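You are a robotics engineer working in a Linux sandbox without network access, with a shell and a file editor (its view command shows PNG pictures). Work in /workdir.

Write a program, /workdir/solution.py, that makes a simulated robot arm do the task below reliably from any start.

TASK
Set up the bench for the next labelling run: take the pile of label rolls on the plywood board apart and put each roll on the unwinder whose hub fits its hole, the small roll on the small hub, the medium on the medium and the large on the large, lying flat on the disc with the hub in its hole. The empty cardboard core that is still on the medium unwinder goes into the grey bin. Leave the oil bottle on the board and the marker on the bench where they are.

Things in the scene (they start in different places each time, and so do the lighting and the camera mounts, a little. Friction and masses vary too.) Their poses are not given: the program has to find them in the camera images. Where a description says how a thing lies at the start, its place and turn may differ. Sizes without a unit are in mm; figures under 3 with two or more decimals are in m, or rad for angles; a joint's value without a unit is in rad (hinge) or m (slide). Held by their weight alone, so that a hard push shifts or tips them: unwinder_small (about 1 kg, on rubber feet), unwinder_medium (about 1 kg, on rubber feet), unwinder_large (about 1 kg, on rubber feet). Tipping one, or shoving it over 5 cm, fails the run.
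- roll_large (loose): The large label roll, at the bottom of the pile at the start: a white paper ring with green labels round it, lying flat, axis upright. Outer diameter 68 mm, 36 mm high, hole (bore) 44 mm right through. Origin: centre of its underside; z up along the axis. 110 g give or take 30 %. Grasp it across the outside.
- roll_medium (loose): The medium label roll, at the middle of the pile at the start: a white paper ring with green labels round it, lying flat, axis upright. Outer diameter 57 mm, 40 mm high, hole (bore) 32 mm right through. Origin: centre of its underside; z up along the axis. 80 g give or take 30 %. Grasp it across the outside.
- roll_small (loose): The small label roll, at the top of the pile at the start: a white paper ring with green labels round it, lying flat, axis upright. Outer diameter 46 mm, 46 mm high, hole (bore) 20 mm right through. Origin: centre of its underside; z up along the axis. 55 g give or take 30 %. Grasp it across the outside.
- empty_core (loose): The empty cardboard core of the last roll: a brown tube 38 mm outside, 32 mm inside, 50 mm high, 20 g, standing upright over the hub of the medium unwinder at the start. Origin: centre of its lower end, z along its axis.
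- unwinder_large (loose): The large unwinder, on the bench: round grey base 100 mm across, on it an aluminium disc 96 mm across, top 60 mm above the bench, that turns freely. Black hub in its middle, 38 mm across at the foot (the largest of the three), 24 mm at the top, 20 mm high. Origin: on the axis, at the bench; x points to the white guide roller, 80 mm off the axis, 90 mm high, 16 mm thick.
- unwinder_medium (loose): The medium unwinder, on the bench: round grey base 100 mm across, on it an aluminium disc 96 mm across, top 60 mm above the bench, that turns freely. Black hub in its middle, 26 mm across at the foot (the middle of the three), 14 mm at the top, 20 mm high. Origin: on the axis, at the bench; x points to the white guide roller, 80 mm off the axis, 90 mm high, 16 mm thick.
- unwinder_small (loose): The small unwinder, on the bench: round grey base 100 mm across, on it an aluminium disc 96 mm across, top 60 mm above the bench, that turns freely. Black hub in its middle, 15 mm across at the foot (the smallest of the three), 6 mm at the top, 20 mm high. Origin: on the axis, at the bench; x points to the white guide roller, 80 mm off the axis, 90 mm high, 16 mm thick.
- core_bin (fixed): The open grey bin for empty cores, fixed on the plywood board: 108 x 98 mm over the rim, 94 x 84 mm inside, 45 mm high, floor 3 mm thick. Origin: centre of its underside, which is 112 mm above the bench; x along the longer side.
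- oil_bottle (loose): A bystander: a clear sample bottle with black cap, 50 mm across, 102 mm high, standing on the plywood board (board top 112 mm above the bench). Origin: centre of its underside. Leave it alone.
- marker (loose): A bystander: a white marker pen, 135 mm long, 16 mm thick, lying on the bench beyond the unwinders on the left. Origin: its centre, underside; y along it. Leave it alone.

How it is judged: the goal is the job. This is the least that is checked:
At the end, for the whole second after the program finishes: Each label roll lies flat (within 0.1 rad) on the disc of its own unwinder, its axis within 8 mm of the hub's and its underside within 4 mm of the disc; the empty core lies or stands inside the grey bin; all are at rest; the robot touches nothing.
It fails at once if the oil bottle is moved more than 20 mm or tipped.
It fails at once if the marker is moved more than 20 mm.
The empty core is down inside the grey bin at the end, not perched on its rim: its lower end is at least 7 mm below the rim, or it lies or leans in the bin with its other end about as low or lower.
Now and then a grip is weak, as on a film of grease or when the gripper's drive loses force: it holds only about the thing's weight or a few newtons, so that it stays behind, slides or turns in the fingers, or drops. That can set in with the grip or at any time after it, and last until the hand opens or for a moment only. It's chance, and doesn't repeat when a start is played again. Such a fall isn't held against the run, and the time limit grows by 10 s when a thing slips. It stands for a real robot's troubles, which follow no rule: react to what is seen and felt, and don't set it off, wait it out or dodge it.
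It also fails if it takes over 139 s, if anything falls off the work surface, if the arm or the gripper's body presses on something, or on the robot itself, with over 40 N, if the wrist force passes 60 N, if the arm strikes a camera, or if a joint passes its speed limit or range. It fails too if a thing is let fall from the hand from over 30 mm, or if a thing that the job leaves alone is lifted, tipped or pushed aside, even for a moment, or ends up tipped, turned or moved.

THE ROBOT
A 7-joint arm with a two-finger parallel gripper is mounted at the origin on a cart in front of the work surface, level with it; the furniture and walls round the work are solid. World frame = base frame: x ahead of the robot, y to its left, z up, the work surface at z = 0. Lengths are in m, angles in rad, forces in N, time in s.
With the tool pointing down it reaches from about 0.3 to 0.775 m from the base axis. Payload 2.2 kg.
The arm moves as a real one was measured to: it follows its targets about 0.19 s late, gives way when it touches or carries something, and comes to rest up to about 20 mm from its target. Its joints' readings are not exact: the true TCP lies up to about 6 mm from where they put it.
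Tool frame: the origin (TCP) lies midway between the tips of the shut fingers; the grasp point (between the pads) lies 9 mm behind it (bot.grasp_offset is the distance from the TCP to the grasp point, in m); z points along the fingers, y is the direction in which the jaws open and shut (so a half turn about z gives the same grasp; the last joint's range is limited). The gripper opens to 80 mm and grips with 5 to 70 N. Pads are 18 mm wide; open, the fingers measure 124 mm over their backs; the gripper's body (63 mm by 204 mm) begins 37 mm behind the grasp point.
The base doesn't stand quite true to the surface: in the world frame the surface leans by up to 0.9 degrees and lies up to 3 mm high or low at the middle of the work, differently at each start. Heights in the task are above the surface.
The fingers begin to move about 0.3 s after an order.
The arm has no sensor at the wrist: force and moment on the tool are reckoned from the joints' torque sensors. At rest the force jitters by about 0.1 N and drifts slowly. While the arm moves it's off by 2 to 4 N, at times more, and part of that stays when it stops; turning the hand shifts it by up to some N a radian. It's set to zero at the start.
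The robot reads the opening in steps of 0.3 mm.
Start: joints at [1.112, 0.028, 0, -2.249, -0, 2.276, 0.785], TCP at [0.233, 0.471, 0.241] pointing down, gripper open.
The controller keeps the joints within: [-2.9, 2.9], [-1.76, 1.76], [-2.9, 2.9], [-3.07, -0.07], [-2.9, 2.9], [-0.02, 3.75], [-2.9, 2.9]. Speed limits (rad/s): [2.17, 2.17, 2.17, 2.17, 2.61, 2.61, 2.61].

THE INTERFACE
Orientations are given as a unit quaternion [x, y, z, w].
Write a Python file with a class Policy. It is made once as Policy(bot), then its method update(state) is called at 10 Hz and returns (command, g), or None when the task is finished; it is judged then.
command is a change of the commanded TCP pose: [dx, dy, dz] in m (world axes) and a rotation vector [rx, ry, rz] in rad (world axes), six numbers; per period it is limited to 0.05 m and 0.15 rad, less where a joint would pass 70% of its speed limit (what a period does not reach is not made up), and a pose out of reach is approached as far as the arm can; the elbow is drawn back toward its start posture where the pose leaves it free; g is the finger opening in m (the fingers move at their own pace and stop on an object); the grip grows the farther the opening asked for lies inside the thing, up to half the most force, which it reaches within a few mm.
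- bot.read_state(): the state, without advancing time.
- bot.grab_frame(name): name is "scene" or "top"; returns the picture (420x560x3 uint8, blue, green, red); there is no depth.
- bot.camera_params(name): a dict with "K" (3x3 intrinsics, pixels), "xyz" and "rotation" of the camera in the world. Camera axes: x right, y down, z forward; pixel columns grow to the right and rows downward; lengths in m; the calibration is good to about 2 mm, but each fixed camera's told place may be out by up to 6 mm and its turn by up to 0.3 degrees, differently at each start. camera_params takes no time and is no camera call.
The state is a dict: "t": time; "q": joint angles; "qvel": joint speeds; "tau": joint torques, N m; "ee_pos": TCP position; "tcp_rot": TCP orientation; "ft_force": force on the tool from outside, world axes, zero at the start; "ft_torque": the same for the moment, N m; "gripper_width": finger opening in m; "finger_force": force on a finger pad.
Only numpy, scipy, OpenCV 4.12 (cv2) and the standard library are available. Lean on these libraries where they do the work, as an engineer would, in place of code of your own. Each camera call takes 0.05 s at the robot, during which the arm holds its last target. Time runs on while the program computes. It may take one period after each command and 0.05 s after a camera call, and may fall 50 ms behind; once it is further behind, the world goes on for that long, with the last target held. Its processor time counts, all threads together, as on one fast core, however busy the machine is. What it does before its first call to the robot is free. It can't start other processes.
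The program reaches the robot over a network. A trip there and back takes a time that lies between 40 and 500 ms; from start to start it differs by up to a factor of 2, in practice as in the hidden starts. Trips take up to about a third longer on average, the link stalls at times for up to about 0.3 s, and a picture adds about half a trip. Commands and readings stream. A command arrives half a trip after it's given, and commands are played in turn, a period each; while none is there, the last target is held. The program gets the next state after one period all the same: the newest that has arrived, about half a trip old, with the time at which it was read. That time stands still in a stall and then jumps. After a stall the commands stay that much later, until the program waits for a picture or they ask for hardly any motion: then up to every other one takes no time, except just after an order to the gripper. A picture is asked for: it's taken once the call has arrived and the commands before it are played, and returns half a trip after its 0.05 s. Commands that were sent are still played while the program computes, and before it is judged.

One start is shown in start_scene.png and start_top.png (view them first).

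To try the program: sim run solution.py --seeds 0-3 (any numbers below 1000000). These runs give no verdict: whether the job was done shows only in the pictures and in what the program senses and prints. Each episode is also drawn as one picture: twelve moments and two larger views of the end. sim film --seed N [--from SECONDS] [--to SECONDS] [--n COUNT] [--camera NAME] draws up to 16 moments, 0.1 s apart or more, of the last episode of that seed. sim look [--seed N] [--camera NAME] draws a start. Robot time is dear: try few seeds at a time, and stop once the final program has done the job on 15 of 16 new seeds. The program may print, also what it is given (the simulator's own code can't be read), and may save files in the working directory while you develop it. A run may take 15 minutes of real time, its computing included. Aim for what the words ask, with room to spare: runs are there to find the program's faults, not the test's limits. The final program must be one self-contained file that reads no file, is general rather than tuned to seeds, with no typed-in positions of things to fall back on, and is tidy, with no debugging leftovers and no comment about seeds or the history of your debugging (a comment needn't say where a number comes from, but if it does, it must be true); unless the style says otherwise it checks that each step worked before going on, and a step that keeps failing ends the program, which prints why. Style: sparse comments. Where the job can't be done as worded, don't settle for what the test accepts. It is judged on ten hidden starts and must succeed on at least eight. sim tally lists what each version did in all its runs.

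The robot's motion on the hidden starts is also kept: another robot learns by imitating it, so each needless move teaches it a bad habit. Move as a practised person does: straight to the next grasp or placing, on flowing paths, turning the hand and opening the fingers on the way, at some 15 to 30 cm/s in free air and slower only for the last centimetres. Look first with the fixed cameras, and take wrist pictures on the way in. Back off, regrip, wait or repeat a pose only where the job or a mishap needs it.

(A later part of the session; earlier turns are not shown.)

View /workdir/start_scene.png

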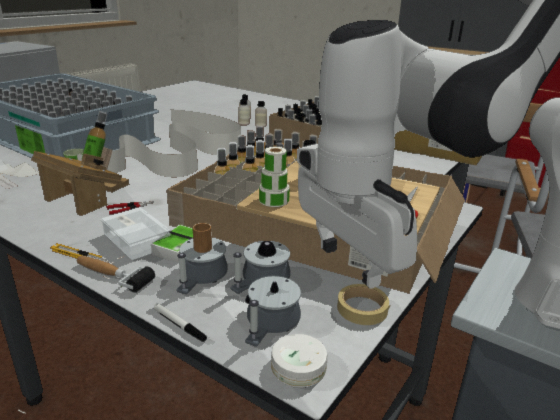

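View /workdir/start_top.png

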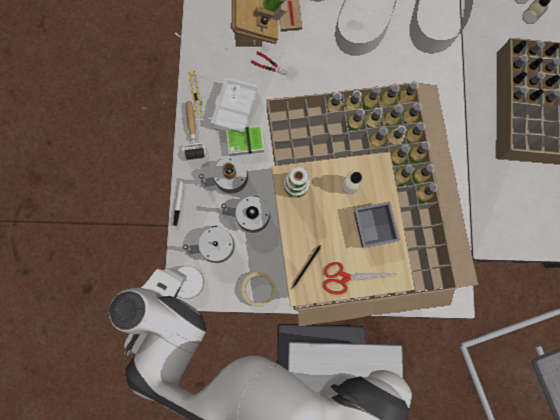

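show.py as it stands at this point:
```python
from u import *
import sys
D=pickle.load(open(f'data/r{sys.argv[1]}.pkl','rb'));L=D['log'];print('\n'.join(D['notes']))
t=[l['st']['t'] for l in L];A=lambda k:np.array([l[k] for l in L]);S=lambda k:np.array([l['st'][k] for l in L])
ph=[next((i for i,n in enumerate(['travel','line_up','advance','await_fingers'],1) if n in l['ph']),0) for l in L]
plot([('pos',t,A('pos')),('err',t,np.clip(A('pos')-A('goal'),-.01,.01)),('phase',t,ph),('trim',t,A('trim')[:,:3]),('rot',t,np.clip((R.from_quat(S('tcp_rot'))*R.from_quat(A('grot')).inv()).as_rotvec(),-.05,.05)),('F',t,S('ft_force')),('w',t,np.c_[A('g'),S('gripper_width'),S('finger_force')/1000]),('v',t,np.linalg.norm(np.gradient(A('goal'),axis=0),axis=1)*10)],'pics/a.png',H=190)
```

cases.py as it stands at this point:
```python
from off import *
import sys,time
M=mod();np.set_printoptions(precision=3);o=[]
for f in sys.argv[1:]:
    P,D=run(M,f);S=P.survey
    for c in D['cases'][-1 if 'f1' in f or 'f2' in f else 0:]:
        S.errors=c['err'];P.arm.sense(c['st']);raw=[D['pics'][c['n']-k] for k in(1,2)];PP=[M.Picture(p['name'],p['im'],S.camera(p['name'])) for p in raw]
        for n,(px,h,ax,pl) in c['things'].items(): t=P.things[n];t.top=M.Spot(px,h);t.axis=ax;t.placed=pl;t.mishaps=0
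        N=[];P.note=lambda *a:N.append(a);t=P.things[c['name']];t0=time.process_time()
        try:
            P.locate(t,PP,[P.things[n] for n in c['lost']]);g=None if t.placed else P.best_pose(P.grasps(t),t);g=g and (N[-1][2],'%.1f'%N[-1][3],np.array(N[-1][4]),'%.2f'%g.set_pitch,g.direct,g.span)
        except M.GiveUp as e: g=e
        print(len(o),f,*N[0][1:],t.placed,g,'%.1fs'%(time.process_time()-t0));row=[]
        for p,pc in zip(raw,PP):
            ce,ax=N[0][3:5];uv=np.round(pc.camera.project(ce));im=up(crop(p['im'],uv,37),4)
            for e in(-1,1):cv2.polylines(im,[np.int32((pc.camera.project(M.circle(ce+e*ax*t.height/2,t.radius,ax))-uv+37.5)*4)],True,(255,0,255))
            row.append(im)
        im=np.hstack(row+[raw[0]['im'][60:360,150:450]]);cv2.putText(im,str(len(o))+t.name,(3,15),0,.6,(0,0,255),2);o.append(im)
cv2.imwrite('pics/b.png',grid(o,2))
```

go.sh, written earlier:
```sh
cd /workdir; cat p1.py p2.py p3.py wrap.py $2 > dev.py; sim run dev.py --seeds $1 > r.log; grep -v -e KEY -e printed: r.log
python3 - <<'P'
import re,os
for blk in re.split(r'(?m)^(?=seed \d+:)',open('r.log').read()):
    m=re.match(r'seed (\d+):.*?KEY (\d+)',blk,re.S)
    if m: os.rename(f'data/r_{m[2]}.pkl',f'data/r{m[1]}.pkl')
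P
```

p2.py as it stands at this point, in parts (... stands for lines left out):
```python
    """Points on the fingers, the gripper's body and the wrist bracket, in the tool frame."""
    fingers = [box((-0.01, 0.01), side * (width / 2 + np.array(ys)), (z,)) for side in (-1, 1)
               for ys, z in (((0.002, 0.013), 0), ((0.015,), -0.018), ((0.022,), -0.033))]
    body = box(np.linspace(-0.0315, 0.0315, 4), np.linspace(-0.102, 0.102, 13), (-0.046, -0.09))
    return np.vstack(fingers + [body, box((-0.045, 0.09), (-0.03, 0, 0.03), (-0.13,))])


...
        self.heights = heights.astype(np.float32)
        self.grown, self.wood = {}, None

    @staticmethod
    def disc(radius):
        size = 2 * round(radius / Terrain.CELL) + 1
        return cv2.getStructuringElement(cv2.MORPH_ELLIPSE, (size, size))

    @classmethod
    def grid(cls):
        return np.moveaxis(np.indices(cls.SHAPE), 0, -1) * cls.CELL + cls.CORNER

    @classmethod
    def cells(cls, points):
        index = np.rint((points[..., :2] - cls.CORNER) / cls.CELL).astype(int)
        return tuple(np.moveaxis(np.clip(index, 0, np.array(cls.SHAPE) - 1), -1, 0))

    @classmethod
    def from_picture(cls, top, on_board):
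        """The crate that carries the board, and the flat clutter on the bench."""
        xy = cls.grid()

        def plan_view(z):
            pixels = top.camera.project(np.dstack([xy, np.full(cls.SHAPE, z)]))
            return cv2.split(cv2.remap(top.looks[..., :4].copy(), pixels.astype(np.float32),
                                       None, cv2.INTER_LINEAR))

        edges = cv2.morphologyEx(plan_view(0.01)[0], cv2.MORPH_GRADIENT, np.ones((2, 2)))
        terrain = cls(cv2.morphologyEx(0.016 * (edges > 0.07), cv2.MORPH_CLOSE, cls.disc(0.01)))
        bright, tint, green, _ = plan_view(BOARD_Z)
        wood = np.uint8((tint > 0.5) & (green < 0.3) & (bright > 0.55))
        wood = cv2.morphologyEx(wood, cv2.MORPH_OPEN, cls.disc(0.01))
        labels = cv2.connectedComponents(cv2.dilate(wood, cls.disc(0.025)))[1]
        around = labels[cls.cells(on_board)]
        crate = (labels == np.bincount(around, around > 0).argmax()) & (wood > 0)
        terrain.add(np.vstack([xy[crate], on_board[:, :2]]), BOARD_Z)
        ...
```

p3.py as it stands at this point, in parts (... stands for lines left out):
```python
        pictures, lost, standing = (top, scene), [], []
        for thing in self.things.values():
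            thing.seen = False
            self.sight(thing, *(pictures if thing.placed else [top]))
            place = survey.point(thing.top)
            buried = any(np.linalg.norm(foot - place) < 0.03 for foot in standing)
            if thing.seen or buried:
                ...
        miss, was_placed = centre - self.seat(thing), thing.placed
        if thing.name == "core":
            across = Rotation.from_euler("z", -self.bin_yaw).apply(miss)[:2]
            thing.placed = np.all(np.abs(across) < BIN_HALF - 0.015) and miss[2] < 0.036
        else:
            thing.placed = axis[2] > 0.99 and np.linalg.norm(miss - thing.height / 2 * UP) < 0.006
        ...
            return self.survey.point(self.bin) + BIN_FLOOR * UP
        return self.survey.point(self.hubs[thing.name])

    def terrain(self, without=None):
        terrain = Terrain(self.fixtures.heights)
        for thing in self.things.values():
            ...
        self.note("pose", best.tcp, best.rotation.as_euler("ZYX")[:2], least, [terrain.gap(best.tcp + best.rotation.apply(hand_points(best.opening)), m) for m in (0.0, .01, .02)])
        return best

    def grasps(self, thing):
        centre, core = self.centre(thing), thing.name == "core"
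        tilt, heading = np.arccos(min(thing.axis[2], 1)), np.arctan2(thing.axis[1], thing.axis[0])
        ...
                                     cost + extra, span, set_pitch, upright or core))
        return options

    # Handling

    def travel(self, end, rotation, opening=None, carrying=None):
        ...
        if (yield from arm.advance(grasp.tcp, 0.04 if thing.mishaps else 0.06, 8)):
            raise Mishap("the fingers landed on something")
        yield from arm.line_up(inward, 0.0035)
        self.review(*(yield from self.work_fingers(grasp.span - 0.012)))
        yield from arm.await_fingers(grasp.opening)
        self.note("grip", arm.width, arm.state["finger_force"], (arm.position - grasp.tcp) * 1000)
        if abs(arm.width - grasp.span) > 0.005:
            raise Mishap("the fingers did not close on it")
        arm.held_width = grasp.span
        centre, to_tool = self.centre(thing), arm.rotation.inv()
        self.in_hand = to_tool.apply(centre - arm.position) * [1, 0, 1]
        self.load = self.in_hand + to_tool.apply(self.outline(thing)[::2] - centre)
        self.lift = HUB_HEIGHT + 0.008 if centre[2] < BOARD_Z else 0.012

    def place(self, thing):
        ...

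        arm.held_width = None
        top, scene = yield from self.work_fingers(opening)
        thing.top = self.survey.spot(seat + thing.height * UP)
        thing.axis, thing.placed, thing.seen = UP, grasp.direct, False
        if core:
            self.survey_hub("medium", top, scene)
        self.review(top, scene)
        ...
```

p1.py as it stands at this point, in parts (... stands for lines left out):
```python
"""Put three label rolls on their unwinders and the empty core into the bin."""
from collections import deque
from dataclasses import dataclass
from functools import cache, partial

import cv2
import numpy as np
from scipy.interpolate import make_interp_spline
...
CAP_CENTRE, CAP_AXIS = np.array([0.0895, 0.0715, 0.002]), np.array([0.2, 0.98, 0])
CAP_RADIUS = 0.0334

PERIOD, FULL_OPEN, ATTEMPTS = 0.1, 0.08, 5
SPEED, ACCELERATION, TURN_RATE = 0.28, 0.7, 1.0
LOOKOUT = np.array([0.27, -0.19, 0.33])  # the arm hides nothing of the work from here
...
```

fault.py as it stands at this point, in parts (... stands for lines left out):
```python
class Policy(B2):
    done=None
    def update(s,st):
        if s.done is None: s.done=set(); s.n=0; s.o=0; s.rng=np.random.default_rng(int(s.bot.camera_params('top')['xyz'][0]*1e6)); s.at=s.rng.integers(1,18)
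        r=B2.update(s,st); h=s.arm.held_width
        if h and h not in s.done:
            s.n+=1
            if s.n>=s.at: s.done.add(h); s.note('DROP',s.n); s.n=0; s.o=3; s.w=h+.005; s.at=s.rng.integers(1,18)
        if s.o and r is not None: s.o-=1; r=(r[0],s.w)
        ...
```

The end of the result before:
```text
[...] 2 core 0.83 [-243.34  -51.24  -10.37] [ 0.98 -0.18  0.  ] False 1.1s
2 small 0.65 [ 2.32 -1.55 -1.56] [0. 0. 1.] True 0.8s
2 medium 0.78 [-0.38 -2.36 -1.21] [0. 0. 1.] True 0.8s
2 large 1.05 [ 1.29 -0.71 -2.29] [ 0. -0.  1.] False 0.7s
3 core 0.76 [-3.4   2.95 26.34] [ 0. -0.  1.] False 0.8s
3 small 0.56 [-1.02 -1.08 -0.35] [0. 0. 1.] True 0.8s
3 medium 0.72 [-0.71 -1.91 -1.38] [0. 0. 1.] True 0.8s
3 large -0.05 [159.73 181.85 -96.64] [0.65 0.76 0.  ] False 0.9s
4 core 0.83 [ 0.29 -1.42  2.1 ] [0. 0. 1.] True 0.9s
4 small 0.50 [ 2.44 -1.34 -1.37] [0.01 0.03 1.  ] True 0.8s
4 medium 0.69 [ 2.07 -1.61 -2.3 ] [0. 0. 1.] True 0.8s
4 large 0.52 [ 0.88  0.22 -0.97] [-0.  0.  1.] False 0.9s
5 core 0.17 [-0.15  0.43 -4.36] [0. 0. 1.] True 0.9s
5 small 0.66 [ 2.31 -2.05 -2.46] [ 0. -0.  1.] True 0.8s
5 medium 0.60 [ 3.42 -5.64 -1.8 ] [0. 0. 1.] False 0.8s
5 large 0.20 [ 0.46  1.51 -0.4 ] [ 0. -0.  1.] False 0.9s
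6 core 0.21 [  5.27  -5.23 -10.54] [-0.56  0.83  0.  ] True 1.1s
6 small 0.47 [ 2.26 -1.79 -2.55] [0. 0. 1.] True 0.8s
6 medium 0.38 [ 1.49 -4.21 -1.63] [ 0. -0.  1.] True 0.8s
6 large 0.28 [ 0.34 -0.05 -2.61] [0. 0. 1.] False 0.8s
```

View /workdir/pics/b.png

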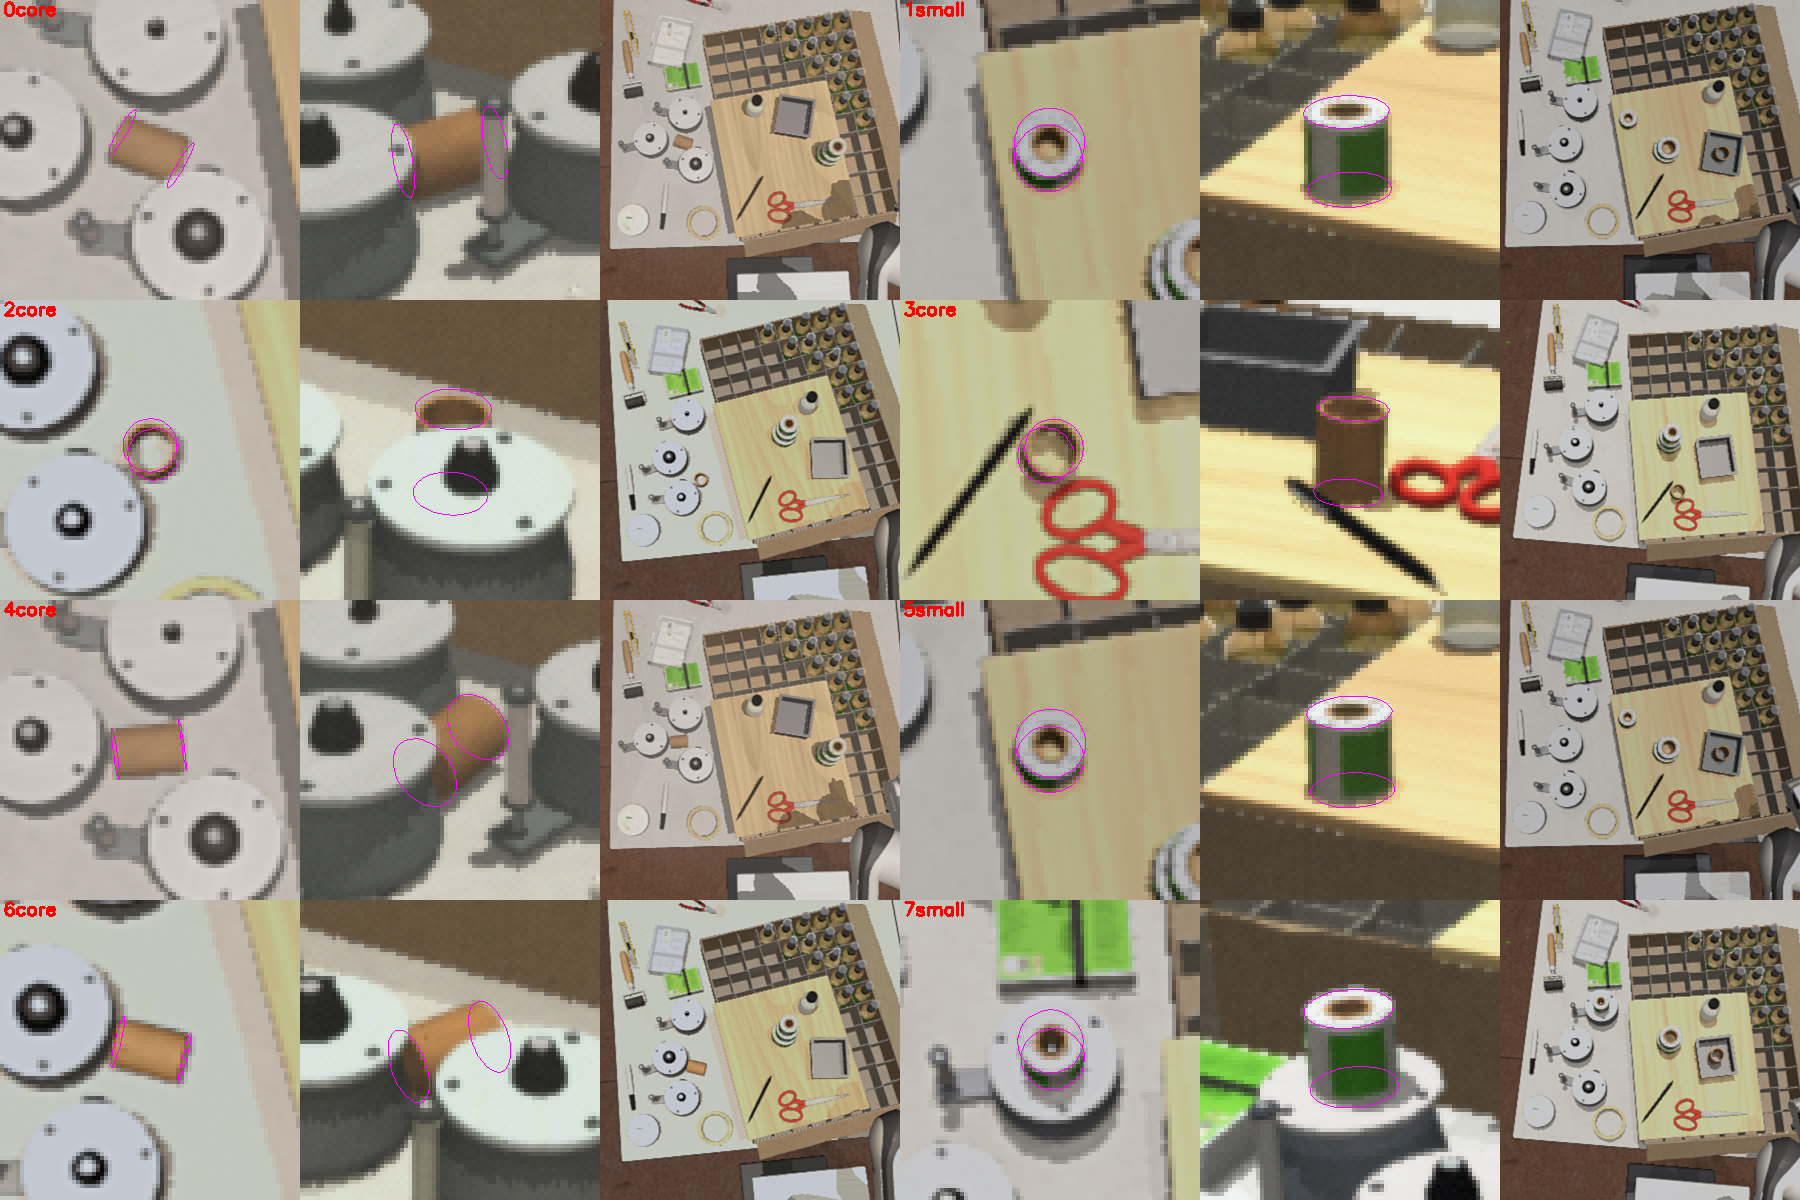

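```bash
cd /workdir; python3 - <<'E'
s=open('p2.py').read()
s=s.replace('''    body = box(np.linspace(-0.0315, 0.0315, 4), np.linspace(-0.102, 0.102, 13), (-0.046, -0.09))
    return np.vstack(fingers + [body, box(''','''    body = [box(np.linspace(-half, half, 5), np.linspace(-0.102, 0.102, 17), (z,))
            for half, z in ((0.024, -0.046), (0.0315, -0.07))]
    return np.vstack(fingers + body + [box(''')
open('p2.py','w').write(s)
s=open('p3.py').read()
a=s.index("    def grasps(");b=s.index("    # Handling")
s=s[:a]+'''    @staticmethod
    def holds(thing):
        """(yaw, pitch, the thing's slant in the hand, grasp point from its centre, tight, by its ends)"""
        tilt, heading = np.arccos(min(thing.axis[2], 1)), np.arctan2(thing.axis[1], thing.axis[0])
        if tilt < 0.15:
            pitches = (0,) if thing.top.height > DISC_Z else (0, -0.35, 0.35)
            for yaw, pitch, tight in product(YAWS, pitches, (False, True)):
                depth = 0.004 if tight else min(0.36 * thing.height, 0.016)
                yield yaw, pitch, pitch, (thing.height / 2 - depth) * UP, tight, False
            return
        for side, pitch, tight in product((1, -1), np.linspace(-0.8, 0.8, 9), (False, True)):
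            for along in (0, -0.25, 0.25) if tight else (0,):
                point = along * thing.height * thing.axis + (0.008 if tight else 0.003) * UP
                yield heading + (1 - side) * np.pi / 2, pitch, pitch - side * tilt, point, tight, False
            if tilt > 1.4:
                point = (thing.radius - (0.003 if tight else 0.007)) * UP
                yield heading + side * np.pi / 2, pitch, 0, point, tight, True

    def grasps(self, thing):
        centre, core, options = self.centre(thing), thing.name == "core", []
        for yaw, pitch, slant, point, tight, by_ends in self.holds(thing):
            rotation, span = hand_rotation(yaw, pitch), thing.height if by_ends else 2 * thing.radius
            upright = not by_ends and not core and abs(wrap(slant, np.pi)) < 1.0
            set_pitch = wrap(slant, np.pi if upright else np.pi / 2)
            cost = abs(pitch) + 3 * abs(set_pitch) + 2 * by_ends + 8 * tight + 12 * (not upright and not core)
            options.append(Grasp(centre + point + rotation.apply(UP) * self.bot.grasp_offset, rotation,
                                 min(FULL_OPEN, span + (0.014 if tight else 0.026)), cost, span,
                                 set_pitch, upright or core))
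        return options

'''+s[b:]
s=s.replace('''            self.sight(thing, *(pictures if thing.placed else [top]))
''','''            if thing.name == "core" and self.core_in_bin(top):
                self.put(thing, self.seat(thing), True)
            self.sight(thing, *(pictures if thing.placed else [top]))
''').replace("BIN_HALF - 0.015) and miss[2] < 0.036","BIN_HALF - 0.02)")
s=s.replace('''        thing.top = self.survey.spot(seat + thing.height * UP)
        thing.axis, thing.placed, thing.seen = UP, grasp.direct, False
''','''        self.put(thing, seat, grasp.direct)
''').replace('''    def terrain(self''','''    def put(self, thing, seat, placed):
        thing.top = self.survey.spot(seat + thing.height * UP)
        thing.axis, thing.placed, thing.seen = UP, placed, False

    def terrain(self''')
s=s.replace('''        if abs(arm.width - grasp.span) > 0.005:
            raise Mishap("the fingers did not close on it")
''','''        if abs(arm.width - grasp.span) > 0.005:
            raise Mishap("the fingers did not close on it")
        if not (yield from arm.feel_firm_grip()):
            print(f"{thing.name}: the grip is weak, gripping again")
            for arm.opening in (grasp.opening, grasp.span - SQUEEZE):
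                yield from arm.await_fingers(arm.width)
''').replace("grasp.span - 0.012","grasp.span - SQUEEZE")
open('p3.py','w').write(s)
open('p2.py','a').write('''
    def feel_firm_grip(self):
        for _ in range(3):
            if self.state["finger_force"] > 15:
                return True
            yield from self.hold()
        return False
''')
s=open('p1.py').read().replace("cache, partial\n","cache, partial\nfrom itertools import product\n").replace("PERIOD, FULL_OPEN, ATTEMPTS = 0.1, 0.08, 5","PERIOD, FULL_OPEN, SQUEEZE, ATTEMPTS = 0.1, 0.08, 0.012, 5");open('p1.py','w').write(s)
E
sed -i 's/s.done=set()/s.done={.038}/; s/integers(1,18)/integers(1,13)/g' fault.py
bash go.sh 11-14 fault.py; mkdir -p data/f3; for i in 11 12 13 14; do cp data/r$i.pkl data/f3; echo == $i; python3 show.py $i|grep -v -e obs -e sight -e bin -e '0.27 -0.19'; done; python3 cases.py data/f3/* >/dev/null
```

View /workdir/pics/b.png

```text
seed 11: ran (59.48 s, 2.87 s of it while the program computed)
  peaks (forces smoothed over 0.04 s; joint_speed as a share of its limit): {'wrist_N': 46.11, 'joint_speed': 0.73}
    small: it slipped out of the fingers
    medium: it slipped out of the fingers
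    medium: the hand ran into something
    medium: the hand did not get to its place
    medium: the hand did not get to its place
    medium: it had to be put down for a new grasp
    Stopped: medium failed 5 times, last because it had to be put down for a new grasp.
seed 12: ran (63.31 s, 4.92 s of it while the program computed)
  peaks (forces smoothed over 0.04 s; joint_speed as a share of its limit): {'wrist_N': 8.84, 'joint_speed': 0.4}
    small: it slipped out of the fingers
    small: the fingers did not close on it
    small: the fingers did not close on it
    small: the fingers did not close on it
    small: the fingers did not close on it
    Stopped: small failed 5 times, last because the fingers did not close on it.
seed 13: ran (64.4 s, 3.23 s of it while the program computed)
  peaks (forces smoothed over 0.04 s; joint_speed as a share of its limit): {'wrist_N': 5.89, 'joint_speed': 0.4}
    small: it slipped out of the fingers
    medium: it slipped out of the fingers
    large: it slipped out of the fingers
    Done: each roll is on its unwinder and the core is in the bin.
seed 14: ran (117.27 s, 5.29 s of it while the program computed)
  peaks (forces smoothed over 0.04 s; joint_speed as a share of its limit): {'wrist_N': 15.29, 'joint_speed': 0.71}
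    small: it slipped out of the fingers
    small: it had to be put down for a new grasp
    medium: the fingers landed on something
    medium: it slipped out of the fingers
    medium: it does not go onto the hub
    medium: it had to be put down for a new grasp
    large: it slipped out of the fingers
    Done: each roll is on its unwinder and the core is in the bin.
seed 11 drawn, picture: /workdir/pics/film_45_11.png
seed 12 drawn, picture: /workdir/pics/film_45_12.png
seed 13 drawn, picture: /workdir/pics/film_45_13.png
seed 14 drawn, picture: /workdir/pics/film_45_14.png
4 run
== 11
  0.0 pose [0.619 0.303 0.084] [1.92 0.  ] 1.079 [0.024 0.024 0.004]
  5.8 grip 0.037 34.950 [-0.873 -0.925  0.251]
  5.8 pose [0.533 0.065 0.14 ] [2.269 0.   ] 3.061 [ 0.016  0.001 -0.017]
  8.9 placed True [-0.304  0.933 -1.309] [-1.649  0.     1.303]
  9.4 pose [ 0.416 -0.091  0.209] [2.269 0.   ] 0.142 [0.061 0.021 0.021]
 12.7 grip 0.044 34.904 [-0.11  -0.617  0.047]
 12.7 pose [0.377 0.326 0.079] [2.269 0.   ] 0.037 [0.019 0.019 0.019]
 12.9 DROP 3
 17.2 locate small 0.943 [ 0.419 -0.074  0.211] [ 0. -0.  1.]
 17.2 pose [ 0.418 -0.074  0.21 ] [2.094 0.   ] 0.027 [0.022 0.022 0.022]
 22.0 grip 0.045 35.000 [-0.323  0.203  0.601]
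 22.0 pose [0.377 0.326 0.08 ] [2.094 0.   ] 0.005 [0.02 0.02 0.02]
 25.5 placed True [-0.252  0.687  1.218] [-0.406  0.    -1.211]
 26.2 pose [ 0.416 -0.091  0.164] [2.094 0.   ] 0.029 [0.052 0.017 0.017]
 30.4 grip 0.057 34.980 [-1.096  0.266  0.882]
 30.4 pose [0.62  0.303 0.077] [2.094 0.   ] 0.141 [0.017 0.017 0.011]
 30.7 DROP 4
 34.7 locate medium 0.717 [ 0.441 -0.01   0.14 ] [0.984 0.177 0.   ]
 34.7 pose [ 0.446 -0.009  0.136] [ 0.178 -0.6  ] 15.134 [-0.002 -0.017 -0.017]
 42.0 grip 0.056 34.904 [-1.641 -3.782  2.276]
 42.0 pose [0.619 0.304 0.076] [-0.698  0.971] 44.430 [-0.037 -0.037 -0.037]
 45.0 pose [ 0.407 -0.006  0.129] [2.443 0.971] 3.475 [ 0.009  0.009 -0.01 ]
 51.7 pose [ 0.407 -0.006  0.129] [2.443 0.971] 1.190 [ 0.009  0.009 -0.01 ]
 55.7 pose [ 0.407 -0.006  0.129] [2.443 0.971] 1.190 [ 0.009  0.009 -0.01 ]
 57.3 placed True [-0.885 -2.543 21.943] [-1.079 -0.    -3.163]
== 12
  0.0 pose [0.504 0.325 0.087] [1.571 0.   ] 0.807 [0.027 0.027 0.027]
  5.5 grip 0.038 34.910 [-0.703 -0.77   0.68 ]
  5.5 pose [ 0.468 -0.06   0.142] [2.269 0.   ] 2.318 [ 0.03   0.003 -0.015]
  9.3 placed True [-0.452  0.82   3.107] [0.169 0.    1.333]
  9.8 pose [0.486 0.111 0.21 ] [2.269 0.   ] 0.053 [0.067 0.021 0.021]
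 13.1 grip 0.044 34.974 [-0.306 -0.932 -1.169]
 13.1 pose [0.636 0.324 0.083] [2.269 0.   ] 0.077 [0.023 0.023 0.017]
 13.9 DROP 9
 18.6 locate small 0.488 [0.641 0.245 0.023] [-0.055  0.998  0.   ]
 18.6 pose [0.64  0.254 0.022] [1.626 0.2  ] 26.881 [ 0.003  0.003 -0.088]
 25.5 grip 0.037 0.000 [0.482 0.545 0.887]
 30.2 locate small 0.489 [0.644 0.245 0.023] [ 0.034 -0.999  0.   ]
 30.2 pose [0.644 0.255 0.023] [1.604 0.2  ] 26.600 [ 0.003  0.003 -0.087]
 38.0 grip 0.035 0.012 [0.276 0.377 0.409]
 43.2 locate small 0.482 [0.64  0.245 0.023] [-0.024  1.     0.   ]
 43.2 pose [0.64  0.255 0.022] [1.595 0.2  ] 26.764 [ 0.003  0.003 -0.088]
 50.5 grip 0.037 0.000 [0.482 0.385 0.492]
 55.2 locate small 0.484 [0.64  0.245 0.023] [-0.018  1.     0.   ]
 55.2 pose [0.64  0.255 0.022] [1.589 0.2  ] 26.759 [ 0.003  0.003 -0.088]
 61.9 grip 0.037 0.000 [0.711 0.168 0.896]
== 13
  0.0 pose [0.508 0.351 0.086] [1.745 0.   ] 0.780 [0.026 0.026 0.026]
  5.0 grip 0.038 34.990 [-0.852  0.882  0.637]
  5.0 pose [0.565 0.141 0.141] [1.92 0.  ] 3.610 [ 0.029 -0.016 -0.016]
  8.1 placed True [-0.631  0.851 -0.849] [-0.467  0.     0.328]
  8.8 pose [ 0.466 -0.009  0.21 ] [1.92 0.  ] 0.010 [0.067 0.021 0.021]
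 12.0 grip 0.045 34.991 [-0.225  0.287  0.504]
 12.0 pose [0.637 0.33  0.083] [1.92 0.  ] 0.212 [0.023 0.023 0.023]
 12.3 DROP 4
 16.4 locate small 0.467 [0.521 0.067 0.135] [ 0. -0.  1.]
 16.4 pose [0.521 0.067 0.133] [1.571 0.   ] 2.238 [ 0.021  0.021 -0.024]
 21.9 grip 0.045 34.987 [-0.397  0.126  0.493]
 21.9 pose [0.637 0.329 0.083] [1.92 0.  ] 0.491 [0.023 0.023 0.023]
 25.8 placed True [-0.006 -0.499 -0.509] [ 0.096  0.    -1.378]
 26.6 pose [ 0.465 -0.009  0.166] [1.92 0.  ] 0.010 [0.054 0.017 0.017]
 30.6 grip 0.056 34.992 [-0.145 -0.041  0.407]
 30.6 pose [0.508 0.351 0.08 ] [1.92 0.  ] 0.124 [0.02  0.02  0.018]
 31.1 DROP 6
 35.6 locate medium 0.736 [0.399 0.122 0.135] [0.092 0.088 0.992]
 35.6 pose [0.401 0.123 0.132] [1.92 0.  ] 0.009 [0.02 0.02 0.02]
 41.2 grip 0.058 33.520 [-0.768 -0.161  1.502]
 41.2 pose [0.508 0.351 0.081] [1.92 0.  ] 0.121 [0.021 0.021 0.019]
 44.7 placed True [1.504 1.157 0.311] [-0.132  0.    -1.725]
 45.3 pose [ 0.466 -0.01   0.127] [1.92 0.  ] 0.010 [0.015 0.015 0.015]
 49.0 grip 0.068 34.990 [-0.75   0.346  0.592]
 49.0 pose [0.388 0.343 0.078] [1.92 0.  ] 0.107 [0.018 0.018 0.018]
 49.6 DROP 7
 54.0 locate large 0.815 [0.445 0.125 0.131] [-0.  0.  1.]
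 54.0 pose [0.445 0.125 0.127] [2.443 0.   ] 1.194 [0.015 0.015 0.003]
 59.1 grip 0.068 35.001 [-0.621  0.496  0.893]
 59.1 pose [0.388 0.344 0.078] [2.269 0.   ] 0.185 [0.018 0.018 0.018]
 62.4 placed True [ 1.466 -0.469 -0.581] [-0.786  0.    -2.877]
== 14
  0.0 pose [0.618 0.329 0.085] [1.92 0.  ] 1.060 [0.025 0.025 0.005]
  5.6 grip 0.036 35.197 [-1.786  1.64   0.04 ]
  5.6 pose [0.495 0.037 0.141] [1.571 0.   ] 2.382 [ 0.029  0.002 -0.016]
  9.0 placed True [ 0.099 -0.246 -0.548] [-2.846  0.     0.782]
  9.6 pose [ 0.499 -0.085  0.209] [1.745 0.   ] 0.242 [0.037 0.021 0.021]
 12.7 grip 0.045 34.949 [-0.189  0.349 -0.613]
 12.7 pose [0.511 0.265 0.081] [1.745 0.   ] 0.238 [0.021 0.021 0.021]
 12.9 DROP 3
 16.6 locate small 0.561 [ 0.558 -0.068  0.135] [ 0.176 -0.984  0.   ]
 16.6 pose [ 0.559 -0.067  0.142] [ 0.177 -0.2  ] 27.889 [-0.005 -0.005 -0.026]
 22.9 grip 0.046 35.000 [-0.313  0.056  2.958]
 22.9 pose [0.578 0.153 0.145] [-0.698  0.   ] 0.929 [0.033 0.033 0.021]
 26.8 placed True [ 0.041 -0.797 -3.619] [-3.415  0.     9.91 ]
 31.2 locate small 0.805 [0.573 0.159 0.135] [-0.704 -0.71   0.   ]
 31.2 pose [0.576 0.162 0.131] [-2.352  0.6  ] 5.987 [0.013 0.013 0.013]
 37.8 grip 0.046 34.292 [-0.288  0.676 -1.305]
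 37.8 pose [0.515 0.261 0.077] [-0.873 -0.971] 5.894 [ 0.001  0.001 -0.011]
 43.6 placed True [ 1.506 -0.533 -0.316] [ 1.103 -0.    -7.596]
 44.2 pose [ 0.499 -0.083  0.165] [-0.524  0.   ] 1.488 [0.053 0.017 0.008]
 52.8 locate medium 0.922 [ 0.511 -0.07   0.168] [0. 0. 1.]
 52.8 pose [ 0.512 -0.07   0.165] [-0.349  0.   ] 1.459 [0.017 0.008 0.008]
 58.1 grip 0.056 34.994 [-0.131 -0.243 -9.614]
 58.1 pose [0.62  0.329 0.068] [-0.873  0.   ] 0.700 [0.008 0.008 0.008]
 58.8 DROP 8
 62.6 locate medium 0.221 [0.683 0.206 0.119] [0.313 0.095 0.945]
 62.6 pose [0.683 0.206 0.114] [0.294 0.   ] 5.953 [0.002 0.002 0.002]
 71.3 grip 0.053 34.160 [-2.459 -1.698  1.326]
 71.3 pose [0.619 0.33  0.075] [-0.698 -0.333] 1.380 [0.005 0.005 0.005]
 73.5 placed True [-0.055  1.568 27.507] [ 2.727 -0.    -4.509]
 73.5 early 0.384 [ 0.034 -0.028  0.   ] 0.028
 75.2 early 0.498 [ 0.023 -0.018  0.   ] 0.024
 77.2 pose [0.574 0.156 0.127] [-1.047 -0.333] 0.571 [0.012 0.012 0.012]
 79.3 placed True [-1.379  4.275 25.954] [ 2.727 -0.    -4.509]
 83.7 pose [0.577 0.153 0.129] [-1.222  0.   ] 0.591 [0.017 0.017 0.005]
 91.9 grip 0.056 35.874 [-0.627 -1.285  1.054]
 91.9 pose [0.62  0.328 0.078] [-1.222  0.   ] 0.223 [0.018 0.018 0.018]
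 94.5 placed True [ 2.601  1.318 -0.525] [-0.987 -0.    -2.166]
 95.2 pose [ 0.505 -0.08   0.126] [-0.524  0.   ] 3.196 [ 0.014  0.014 -0.046]
 99.7 grip 0.068 35.000 [-2.895  1.19  -1.281]
 99.7 pose [0.385 0.323 0.072] [-1.396  0.   ] 0.938 [0.012 0.012 0.012]
100.7 DROP 11
104.7 locate large 0.880 [0.416 0.141 0.13 ] [ 0. -0.  1.]
104.7 pose [0.415 0.141 0.126] [-1.396  0.   ] 0.107 [0.014 0.014 0.014]
112.6 grip 0.067 34.641 [-1.477 -0.724  2.354]
112.6 pose [0.386 0.319 0.075] [-1.047  0.   ] 0.427 [0.015 0.015 0.015]
115.2 placed True [2.361 2.905 0.637] [-0.452 -0.    -1.422]
```

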